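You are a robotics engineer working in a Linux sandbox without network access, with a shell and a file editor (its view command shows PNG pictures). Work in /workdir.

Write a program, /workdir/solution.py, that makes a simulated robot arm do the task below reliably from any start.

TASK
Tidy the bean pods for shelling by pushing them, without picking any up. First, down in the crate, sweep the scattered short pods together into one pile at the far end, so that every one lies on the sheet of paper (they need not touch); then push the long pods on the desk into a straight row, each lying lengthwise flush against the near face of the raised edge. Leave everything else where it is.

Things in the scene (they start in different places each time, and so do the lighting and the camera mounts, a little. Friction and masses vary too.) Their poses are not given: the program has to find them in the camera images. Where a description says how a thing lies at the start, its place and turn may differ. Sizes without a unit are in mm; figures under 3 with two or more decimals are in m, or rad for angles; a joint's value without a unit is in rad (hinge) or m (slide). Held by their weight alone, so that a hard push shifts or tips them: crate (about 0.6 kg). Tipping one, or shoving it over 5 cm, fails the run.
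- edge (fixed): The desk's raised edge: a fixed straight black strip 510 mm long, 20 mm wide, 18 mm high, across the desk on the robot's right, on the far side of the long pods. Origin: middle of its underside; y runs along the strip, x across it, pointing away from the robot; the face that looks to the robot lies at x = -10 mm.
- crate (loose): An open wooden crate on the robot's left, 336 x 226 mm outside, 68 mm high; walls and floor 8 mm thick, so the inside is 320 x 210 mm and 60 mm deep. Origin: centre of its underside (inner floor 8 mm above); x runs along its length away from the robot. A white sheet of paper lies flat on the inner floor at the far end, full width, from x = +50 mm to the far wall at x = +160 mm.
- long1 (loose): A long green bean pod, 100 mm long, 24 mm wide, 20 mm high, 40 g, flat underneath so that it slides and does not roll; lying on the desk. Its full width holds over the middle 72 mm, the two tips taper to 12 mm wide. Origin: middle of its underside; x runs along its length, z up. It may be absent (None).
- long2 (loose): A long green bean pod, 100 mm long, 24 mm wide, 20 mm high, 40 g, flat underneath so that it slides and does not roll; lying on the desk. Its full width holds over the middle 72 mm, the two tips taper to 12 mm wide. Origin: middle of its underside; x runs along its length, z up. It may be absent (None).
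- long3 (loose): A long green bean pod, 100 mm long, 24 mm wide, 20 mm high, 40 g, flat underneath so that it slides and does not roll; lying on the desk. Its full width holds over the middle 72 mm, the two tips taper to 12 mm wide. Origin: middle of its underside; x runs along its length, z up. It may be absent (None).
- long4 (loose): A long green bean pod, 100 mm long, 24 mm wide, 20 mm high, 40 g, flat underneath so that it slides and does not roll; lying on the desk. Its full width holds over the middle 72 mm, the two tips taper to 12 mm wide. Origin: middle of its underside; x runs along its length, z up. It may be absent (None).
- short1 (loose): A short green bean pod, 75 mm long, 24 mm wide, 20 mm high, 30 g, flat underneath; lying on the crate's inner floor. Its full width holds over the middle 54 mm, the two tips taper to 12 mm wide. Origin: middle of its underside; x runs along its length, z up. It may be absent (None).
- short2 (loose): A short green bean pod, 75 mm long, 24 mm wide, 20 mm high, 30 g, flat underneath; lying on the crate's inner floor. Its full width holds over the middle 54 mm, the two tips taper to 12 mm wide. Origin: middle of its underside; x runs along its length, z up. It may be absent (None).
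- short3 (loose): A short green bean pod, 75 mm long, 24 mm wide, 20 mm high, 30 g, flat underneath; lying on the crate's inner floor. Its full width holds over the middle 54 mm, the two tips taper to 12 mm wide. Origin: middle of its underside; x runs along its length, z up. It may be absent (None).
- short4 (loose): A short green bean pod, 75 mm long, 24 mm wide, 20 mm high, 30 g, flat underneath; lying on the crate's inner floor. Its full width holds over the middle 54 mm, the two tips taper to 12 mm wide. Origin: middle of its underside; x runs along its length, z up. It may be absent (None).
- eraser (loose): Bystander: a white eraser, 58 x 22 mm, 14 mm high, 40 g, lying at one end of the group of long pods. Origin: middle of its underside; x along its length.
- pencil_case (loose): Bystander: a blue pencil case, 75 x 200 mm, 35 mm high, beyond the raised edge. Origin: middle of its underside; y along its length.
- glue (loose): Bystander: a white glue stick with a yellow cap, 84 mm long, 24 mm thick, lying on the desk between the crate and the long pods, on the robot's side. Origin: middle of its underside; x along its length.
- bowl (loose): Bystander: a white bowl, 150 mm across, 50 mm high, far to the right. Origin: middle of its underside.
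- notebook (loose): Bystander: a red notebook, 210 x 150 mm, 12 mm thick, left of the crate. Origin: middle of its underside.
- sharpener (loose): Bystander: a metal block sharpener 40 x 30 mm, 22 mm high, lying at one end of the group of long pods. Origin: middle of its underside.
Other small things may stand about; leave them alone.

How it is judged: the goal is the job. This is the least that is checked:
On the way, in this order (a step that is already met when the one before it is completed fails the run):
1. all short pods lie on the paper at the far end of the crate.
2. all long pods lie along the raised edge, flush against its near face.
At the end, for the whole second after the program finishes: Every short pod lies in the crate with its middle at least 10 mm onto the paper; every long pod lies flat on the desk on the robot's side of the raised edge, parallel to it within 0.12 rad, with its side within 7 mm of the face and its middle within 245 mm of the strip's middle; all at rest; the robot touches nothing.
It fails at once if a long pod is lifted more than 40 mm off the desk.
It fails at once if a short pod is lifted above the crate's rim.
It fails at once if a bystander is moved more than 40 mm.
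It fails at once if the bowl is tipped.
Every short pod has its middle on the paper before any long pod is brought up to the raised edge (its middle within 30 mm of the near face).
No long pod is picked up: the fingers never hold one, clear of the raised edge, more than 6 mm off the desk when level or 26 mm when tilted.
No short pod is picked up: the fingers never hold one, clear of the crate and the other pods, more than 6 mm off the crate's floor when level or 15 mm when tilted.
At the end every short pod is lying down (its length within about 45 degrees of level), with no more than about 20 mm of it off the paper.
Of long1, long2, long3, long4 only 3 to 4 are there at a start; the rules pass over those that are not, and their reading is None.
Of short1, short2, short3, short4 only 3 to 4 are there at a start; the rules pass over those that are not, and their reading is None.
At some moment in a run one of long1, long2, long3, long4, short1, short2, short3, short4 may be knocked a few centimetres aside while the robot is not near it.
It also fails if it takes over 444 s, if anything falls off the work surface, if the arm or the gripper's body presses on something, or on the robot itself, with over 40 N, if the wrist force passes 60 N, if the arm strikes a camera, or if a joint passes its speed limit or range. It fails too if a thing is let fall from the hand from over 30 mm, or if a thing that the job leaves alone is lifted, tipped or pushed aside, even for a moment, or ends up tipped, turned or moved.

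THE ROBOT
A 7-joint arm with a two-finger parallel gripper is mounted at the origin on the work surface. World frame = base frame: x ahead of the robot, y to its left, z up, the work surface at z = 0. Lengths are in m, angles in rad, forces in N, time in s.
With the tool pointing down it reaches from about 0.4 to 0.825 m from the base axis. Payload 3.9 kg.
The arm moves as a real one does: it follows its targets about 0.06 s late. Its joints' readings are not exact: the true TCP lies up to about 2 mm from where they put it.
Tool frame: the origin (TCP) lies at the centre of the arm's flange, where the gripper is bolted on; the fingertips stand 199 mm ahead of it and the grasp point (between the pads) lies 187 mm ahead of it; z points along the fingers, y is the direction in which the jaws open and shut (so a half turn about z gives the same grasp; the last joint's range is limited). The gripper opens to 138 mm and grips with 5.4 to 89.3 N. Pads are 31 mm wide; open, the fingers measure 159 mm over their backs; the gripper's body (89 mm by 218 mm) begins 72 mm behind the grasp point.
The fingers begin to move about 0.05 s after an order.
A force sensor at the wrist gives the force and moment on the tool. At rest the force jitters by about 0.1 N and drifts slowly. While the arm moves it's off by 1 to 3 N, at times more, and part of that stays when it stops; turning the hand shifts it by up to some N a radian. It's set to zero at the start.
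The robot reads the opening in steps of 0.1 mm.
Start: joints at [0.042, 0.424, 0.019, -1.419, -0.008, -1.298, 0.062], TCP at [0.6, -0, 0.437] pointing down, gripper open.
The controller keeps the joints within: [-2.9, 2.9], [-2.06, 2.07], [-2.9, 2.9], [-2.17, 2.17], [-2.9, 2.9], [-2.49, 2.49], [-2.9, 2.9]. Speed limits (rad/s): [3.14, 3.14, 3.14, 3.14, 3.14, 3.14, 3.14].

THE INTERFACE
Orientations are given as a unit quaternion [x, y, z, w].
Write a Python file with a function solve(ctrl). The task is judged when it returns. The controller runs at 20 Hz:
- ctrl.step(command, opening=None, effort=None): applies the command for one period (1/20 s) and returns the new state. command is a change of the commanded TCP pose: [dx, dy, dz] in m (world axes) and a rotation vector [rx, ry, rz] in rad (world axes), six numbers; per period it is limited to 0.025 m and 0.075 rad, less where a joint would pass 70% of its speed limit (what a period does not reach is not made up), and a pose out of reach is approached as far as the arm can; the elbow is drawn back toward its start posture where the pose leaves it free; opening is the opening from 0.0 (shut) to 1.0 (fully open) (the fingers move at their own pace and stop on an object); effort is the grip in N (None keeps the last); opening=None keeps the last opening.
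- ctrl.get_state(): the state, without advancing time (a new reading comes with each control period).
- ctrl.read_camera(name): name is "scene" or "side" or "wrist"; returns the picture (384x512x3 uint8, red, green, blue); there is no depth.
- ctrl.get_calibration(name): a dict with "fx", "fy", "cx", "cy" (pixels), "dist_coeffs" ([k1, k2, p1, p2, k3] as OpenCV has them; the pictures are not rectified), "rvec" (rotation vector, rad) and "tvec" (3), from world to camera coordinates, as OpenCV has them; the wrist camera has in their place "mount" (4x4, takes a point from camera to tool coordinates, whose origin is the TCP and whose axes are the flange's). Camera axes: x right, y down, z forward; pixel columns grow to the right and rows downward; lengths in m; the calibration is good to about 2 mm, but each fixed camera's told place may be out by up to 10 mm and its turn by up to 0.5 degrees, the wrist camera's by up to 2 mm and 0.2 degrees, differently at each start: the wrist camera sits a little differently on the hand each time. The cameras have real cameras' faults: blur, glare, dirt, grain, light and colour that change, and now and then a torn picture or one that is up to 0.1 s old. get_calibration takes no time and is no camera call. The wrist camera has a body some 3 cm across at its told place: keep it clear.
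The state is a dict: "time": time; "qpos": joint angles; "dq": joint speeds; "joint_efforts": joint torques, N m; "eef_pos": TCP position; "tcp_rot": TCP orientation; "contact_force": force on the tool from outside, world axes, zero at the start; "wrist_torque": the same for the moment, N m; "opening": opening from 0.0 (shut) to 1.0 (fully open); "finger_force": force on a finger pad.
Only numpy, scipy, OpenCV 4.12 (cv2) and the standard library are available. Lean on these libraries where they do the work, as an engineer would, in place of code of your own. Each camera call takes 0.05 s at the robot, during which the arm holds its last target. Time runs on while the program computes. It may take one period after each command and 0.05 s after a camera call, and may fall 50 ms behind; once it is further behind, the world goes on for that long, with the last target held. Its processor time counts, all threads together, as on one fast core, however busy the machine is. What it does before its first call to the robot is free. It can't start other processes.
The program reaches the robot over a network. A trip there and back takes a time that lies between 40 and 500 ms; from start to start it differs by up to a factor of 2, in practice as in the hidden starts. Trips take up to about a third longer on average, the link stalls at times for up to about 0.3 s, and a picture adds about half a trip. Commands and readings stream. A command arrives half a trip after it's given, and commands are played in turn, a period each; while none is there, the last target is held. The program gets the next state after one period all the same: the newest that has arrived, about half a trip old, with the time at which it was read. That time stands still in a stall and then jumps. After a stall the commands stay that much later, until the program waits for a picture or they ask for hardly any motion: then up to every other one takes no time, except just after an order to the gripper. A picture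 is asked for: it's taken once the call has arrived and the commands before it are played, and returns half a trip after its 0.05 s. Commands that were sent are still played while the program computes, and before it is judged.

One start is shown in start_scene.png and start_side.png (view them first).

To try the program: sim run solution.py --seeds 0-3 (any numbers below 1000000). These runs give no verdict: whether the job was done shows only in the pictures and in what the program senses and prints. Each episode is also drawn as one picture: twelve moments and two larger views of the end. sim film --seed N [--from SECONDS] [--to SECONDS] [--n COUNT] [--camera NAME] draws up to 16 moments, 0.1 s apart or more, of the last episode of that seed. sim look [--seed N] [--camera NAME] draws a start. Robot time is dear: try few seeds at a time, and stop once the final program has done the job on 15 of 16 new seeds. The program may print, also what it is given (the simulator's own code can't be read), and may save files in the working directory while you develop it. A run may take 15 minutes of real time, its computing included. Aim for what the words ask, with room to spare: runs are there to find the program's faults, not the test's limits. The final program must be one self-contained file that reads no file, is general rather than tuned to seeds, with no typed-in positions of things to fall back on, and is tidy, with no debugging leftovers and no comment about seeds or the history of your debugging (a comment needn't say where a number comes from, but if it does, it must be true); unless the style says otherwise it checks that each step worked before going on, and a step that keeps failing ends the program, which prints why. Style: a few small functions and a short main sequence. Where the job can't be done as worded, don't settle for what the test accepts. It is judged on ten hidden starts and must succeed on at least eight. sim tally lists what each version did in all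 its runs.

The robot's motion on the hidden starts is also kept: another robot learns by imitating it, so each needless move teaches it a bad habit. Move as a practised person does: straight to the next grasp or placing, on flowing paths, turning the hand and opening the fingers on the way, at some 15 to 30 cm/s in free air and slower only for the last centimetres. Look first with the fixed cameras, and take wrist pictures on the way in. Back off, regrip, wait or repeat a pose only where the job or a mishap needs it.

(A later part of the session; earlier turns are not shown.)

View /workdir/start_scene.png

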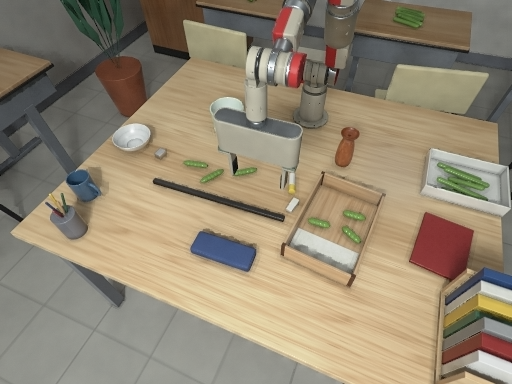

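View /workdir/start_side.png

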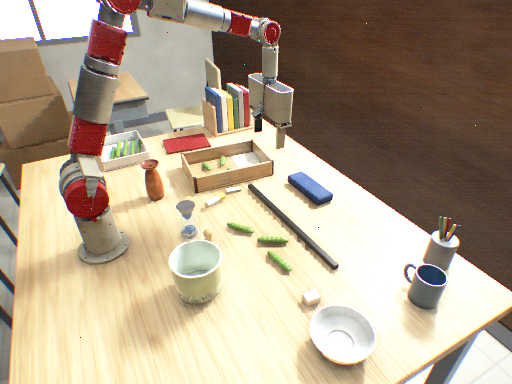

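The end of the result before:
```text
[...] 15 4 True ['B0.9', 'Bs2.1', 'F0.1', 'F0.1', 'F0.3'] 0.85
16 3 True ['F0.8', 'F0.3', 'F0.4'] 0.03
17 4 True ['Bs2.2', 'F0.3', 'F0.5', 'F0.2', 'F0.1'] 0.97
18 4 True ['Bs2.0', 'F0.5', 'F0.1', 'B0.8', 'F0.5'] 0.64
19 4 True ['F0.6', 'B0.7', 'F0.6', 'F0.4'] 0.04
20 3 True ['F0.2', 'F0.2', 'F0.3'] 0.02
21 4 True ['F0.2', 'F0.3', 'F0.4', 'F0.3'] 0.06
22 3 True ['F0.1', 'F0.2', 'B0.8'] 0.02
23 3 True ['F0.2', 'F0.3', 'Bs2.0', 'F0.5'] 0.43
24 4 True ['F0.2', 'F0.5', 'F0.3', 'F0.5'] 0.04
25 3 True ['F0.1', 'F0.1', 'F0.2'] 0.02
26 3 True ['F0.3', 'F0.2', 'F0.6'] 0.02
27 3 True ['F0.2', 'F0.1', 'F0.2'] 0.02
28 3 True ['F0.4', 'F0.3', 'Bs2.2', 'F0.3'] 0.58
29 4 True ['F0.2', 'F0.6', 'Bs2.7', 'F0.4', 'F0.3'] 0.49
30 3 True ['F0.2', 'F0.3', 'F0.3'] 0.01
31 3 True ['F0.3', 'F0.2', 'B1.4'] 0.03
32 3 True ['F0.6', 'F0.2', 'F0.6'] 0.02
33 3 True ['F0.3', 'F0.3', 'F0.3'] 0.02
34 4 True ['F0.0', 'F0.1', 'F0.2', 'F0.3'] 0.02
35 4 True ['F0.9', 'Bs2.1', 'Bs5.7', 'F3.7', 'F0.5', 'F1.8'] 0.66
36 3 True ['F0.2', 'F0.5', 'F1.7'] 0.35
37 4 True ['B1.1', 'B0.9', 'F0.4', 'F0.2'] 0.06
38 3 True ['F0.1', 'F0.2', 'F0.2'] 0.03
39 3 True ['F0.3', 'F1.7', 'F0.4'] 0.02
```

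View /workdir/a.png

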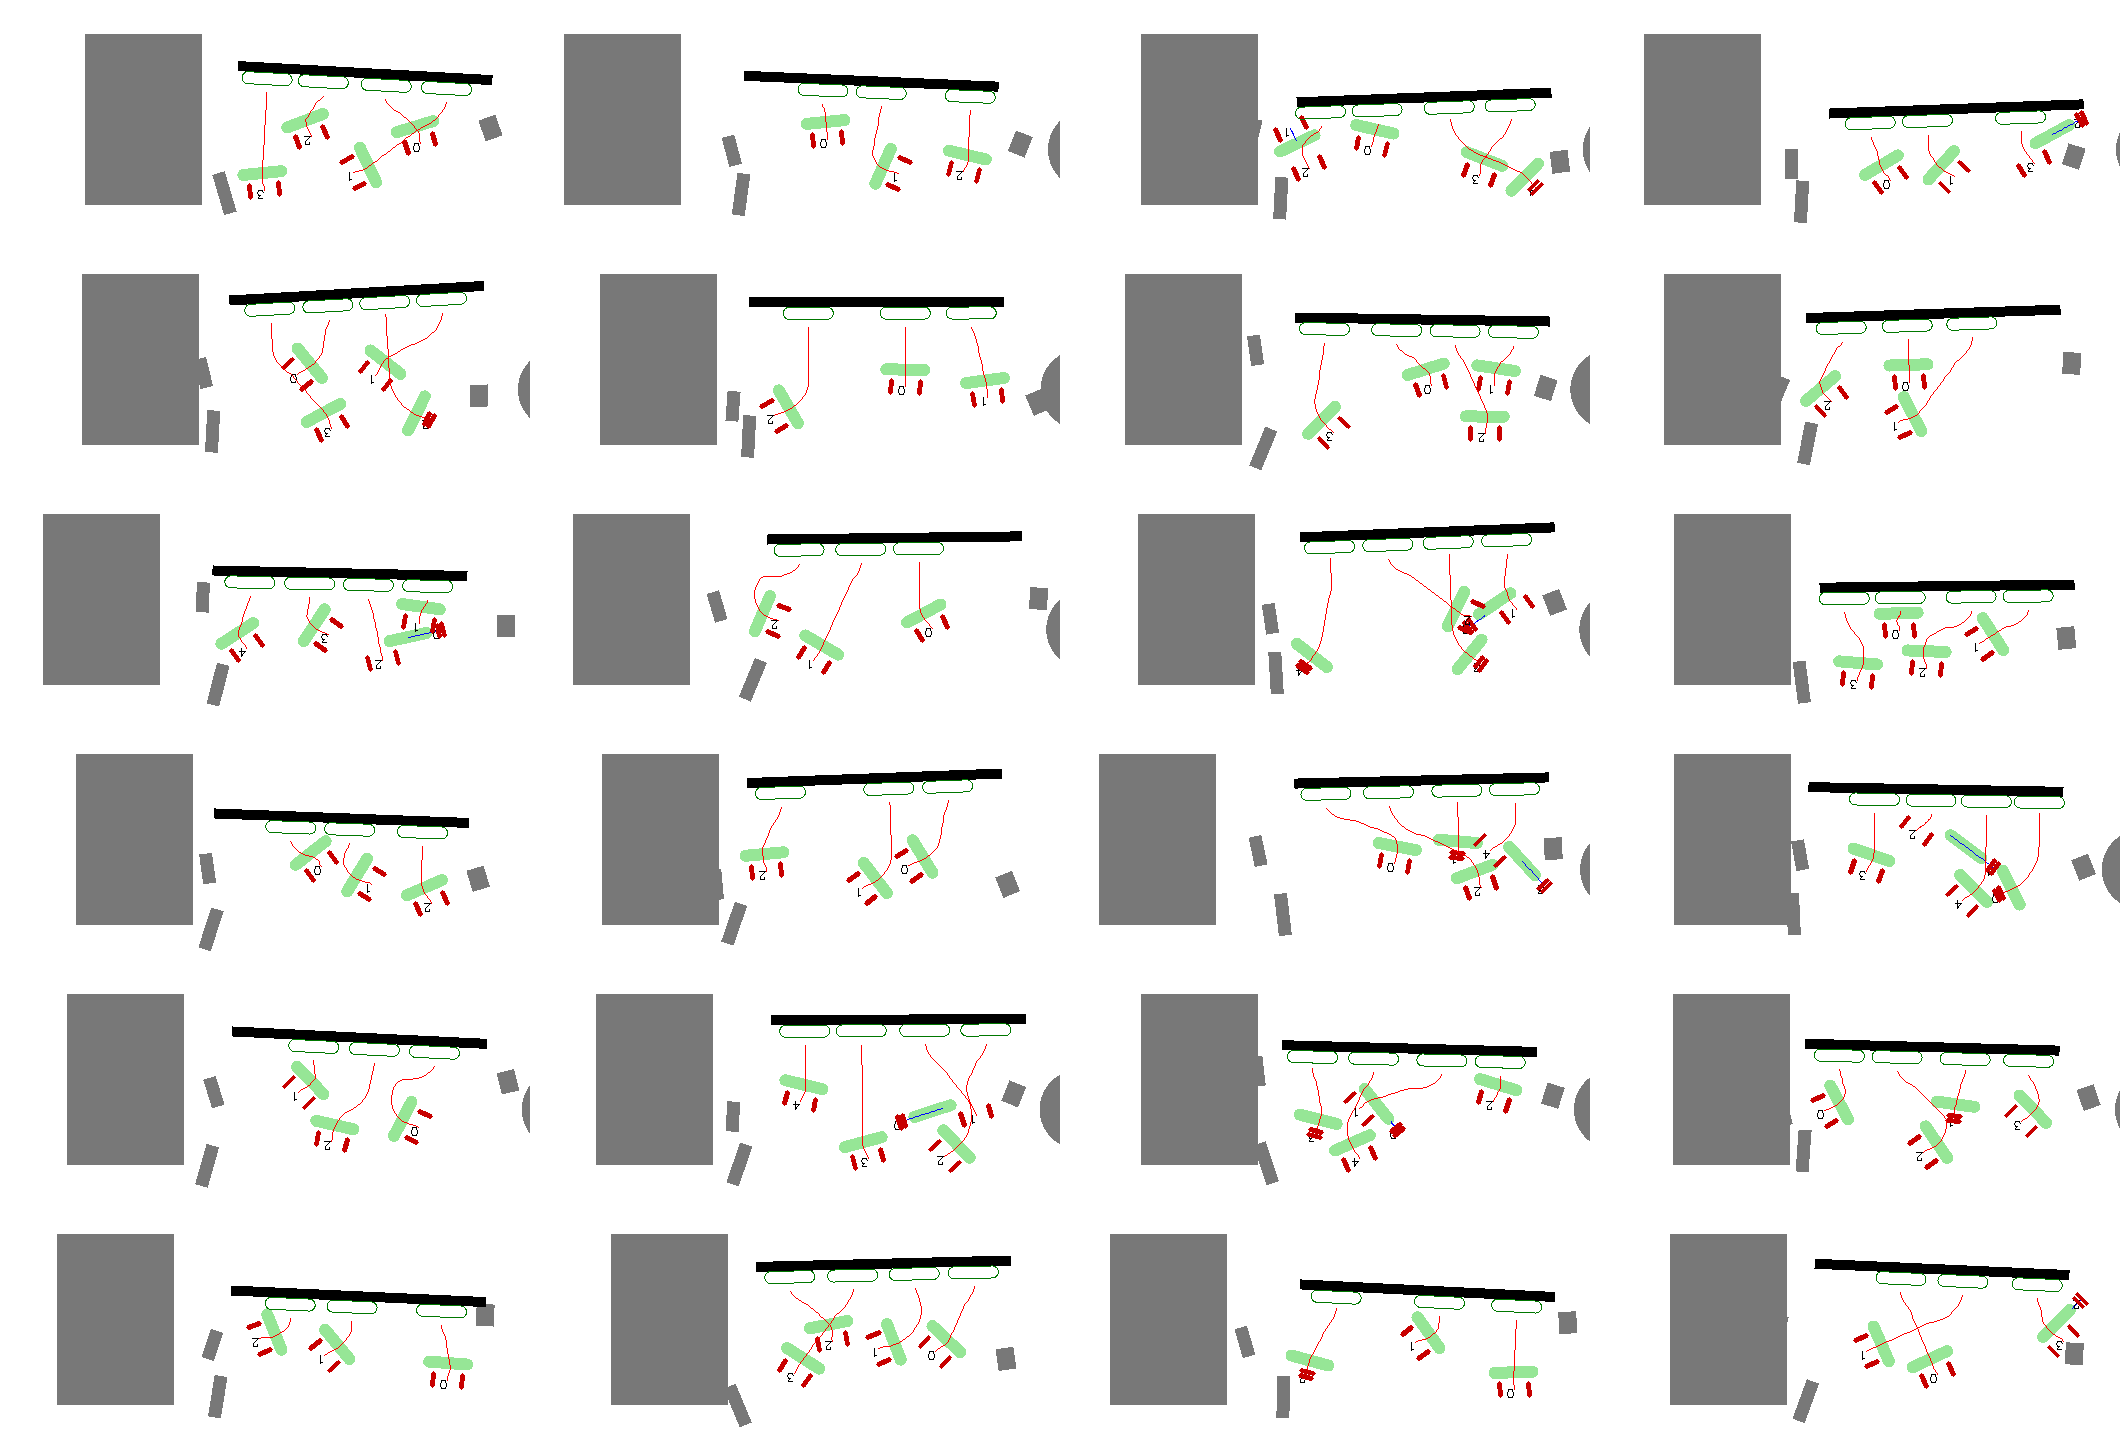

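```bash
cd /workdir; cat > hooks.py <<'E'

import pickle as _pk, time as _tm
_solve=solve
def solve(ctrl):
    D={'cal':{n:ctrl.get_calibration(n) for n in('scene','side','wrist')},'pics':[],'log':[],'ev':[]}
    class C:
        def step(s,c,opening=None,effort=None):
            st=ctrl.step(c,opening=opening,effort=effort);D['log'].append((c,st));return st
        def get_state(s):return ctrl.get_state()
        def get_calibration(s,n):return ctrl.get_calibration(n)
        def read_camera(s,n):
            im=ctrl.read_camera(n);D['pics'].append((n,im,ctrl.get_state()));return im
    S={}
    np_=Station.next_push
    def next_push(self,hand):
        t=_tm.process_time();i,p=np_(self,hand);S.update(i=i,p=p,t=_tm.process_time()-t,start=self.pods[i].copy(),st=self)
        D['ev'].append(('plan',len(D['pics']),self.name,self.pods.copy(),self.frame.copy(),i,{k:np.copy(v) for k,v in p.items()},self.room<.001))
        return i,p
    Station.next_push=next_push
    ps=Robot.push
    def push(self,*a):
        S['pushed']=1;return ps(self,*a)
    Robot.push=push
    up=Station.update
    def update(self,view):
        old=self.pods.copy();r=up(self,view);st=ctrl.get_state()
        D['ev'].append(('upd',len(D['pics']),self.name,self.pods.copy(),self.frame.copy()))
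        f=lambda v:'(%.1f %.1f %.2f)'%(v[0]*1e3,v[1]*1e3,v[2])
        if S.pop('pushed',0):
            p=S['p'];j=cdist([p['end'][:2]],self.pods[:,:2]).argmin();e=inward(p['end'],self.pods[j]);e[2]=wrap(e[2],np.pi)
            loc=inward(self.frame,self.pods[j]);loc[2]=wrap(loc[2]-np.pi/2,np.pi)
            print('%5.1f PUSH %s%s c%.1f turn %.2f len %.0f err(along,across,ang) %s now %s F %s n%d plan %.2fs %s'%(st['time'],'F' if p['opening'] else 'B','' if p['final'] else 's',p['cost'],p['hand'][-1,2]-p['hand'][0,2],np.linalg.norm(np.diff(p['hand'][:,:2],axis=0),axis=1).sum()*1e3,f(e),f(loc),st['contact_force'].round(0),len(self.pods),S['t'],'' if r else 'GONE'))
        else:
            d=cdist(old[:,:2],self.pods[:,:2]).min(1)*1e3 if len(self.pods) else old[:0,0]
            print('%5.1f look z%.2f %s moved %s n%d frame %s %s'%(st['time'],st['eef_pos'][2]-TIP,self.name[:5],d.round().astype(int),len(self.pods),f(self.frame),'' if r else 'GONE'))
        return r
    Station.update=update
    try:_solve(C())
    finally:
        Station.update=up;Robot.push=ps;Station.next_push=np_
        k='d/r%d.pkl'%int(abs(D['cal']['scene']['tvec'][0])*1e6);print(k);_pk.dump(D,open(k,'wb'))
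E
cat > go.sh <<'E'
cat solution.py hooks.py > dev.py; sim run dev.py --seeds $1
E
sh go.sh 0-1
```

```text
seed 0: ran (25.65 s, 1.18 s of it while the program computed)
  peaks (forces smoothed over 0.04 s; joint_speed as a share of its limit): {'wrist_N': 8.45, 'joint_speed': 0.46}
  printed:
      2.7 look z0.25 short moved [17 13 16] n3 frame (551.8 299.9 0.02) 
      4.8 look z0.08 short moved [1 1 1] n3 frame (551.8 299.9 0.02) 
      7.5 PUSH F c0.9 turn -0.20 len 170 err(along,across,ang) (4.0 -2.2 -0.02) now (100.2 56.6 -0.02) F [ 0.  0. -0.] n3 plan 0.05s 
      9.2 look z0.08 short moved [ 0  0 19] n3 frame (551.8 299.9 0.02) 
     11.5 PUSH F c0.4 turn -0.36 len 119 err(along,across,ang) (-20.8 1.7 0.13) now (113.3 -47.8 0.13) F [ 0. -0. -1.] n2 plan 0.01s GONE
     13.3 look z0.24 short moved [9 8] n3 frame (551.2 299.0 0.03) 
     16.0 look z0.24 long  moved [24 24 28] n3 frame (557.4 -172.4 -0.05) 
     18.3 look z0.06 long  moved [ 0  0 16] n3 frame (551.5 -172.1 -0.07) 
     20.6 PUSH F c0.3 turn 0.02 len 85 err(along,across,ang) (-8.8 5.6 -0.01) now (-27.6 -207.7 -0.01) F [-5.  2. -0.] n3 plan 0.01s 
     21.9 look z0.06 long  moved [8 0 0] n3 frame (549.5 -172.0 -0.11) 
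     24.0 look z0.06 long  moved [ 0 16 21] n3 frame (542.3 -171.2 -0.09) 
    Stopped: there is no safe way to push the long pods.
    d/r213202.pkl
seed 1: ran (22.51 s, 1.12 s of it while the program computed)
  peaks (forces smoothed over 0.04 s; joint_speed as a share of its limit): {'wrist_N': 4.31, 'joint_speed': 0.47}
  printed:
      2.4 look z0.25 short moved [ 6  9 11 11] n4 frame (541.4 253.3 -0.02) 
      4.3 look z0.08 short moved [4 1 4 1] n4 frame (541.4 253.3 -0.02) 
      7.0 PUSH F c0.9 turn -0.26 len 179 err(along,across,ang) (3.7 -3.1 0.00) now (101.2 46.1 0.00) F [1. 0. 0.] n4 plan 0.09s 
      9.1 look z0.08 short moved [0 0 4 5] n4 frame (541.4 253.3 -0.02) 
     11.6 PUSH B c1.4 turn -0.47 len 166 err(along,across,ang) (0.0 0.0 0.00) now (98.0 -47.6 0.00) F [-1. -0. -0.] n4 plan 0.04s 
     14.4 look z0.24 long  moved [ 8 17  9] n3 frame (576.7 -246.1 -0.02) 
     16.4 look z0.06 long  moved [12  0  0] n3 frame (567.6 -245.9 -0.05) 
     18.8 PUSH F c0.2 turn 1.04 len 129 err(along,across,ang) (2.9 -1.3 0.01) now (-20.6 -88.7 -0.01) F [-0.  0. -0.] n3 plan 0.02s 
     20.8 look z0.06 long  moved [ 0 15 15] n3 frame (564.7 -245.8 -0.04) 
    Stopped: there is no safe way to push the long pods.
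    d/r187094.pkl
seed 0 drawn, picture: /workdir/pics/film_12_0.png
seed 1 drawn, picture: /workdir/pics/film_12_1.png
2 run
```

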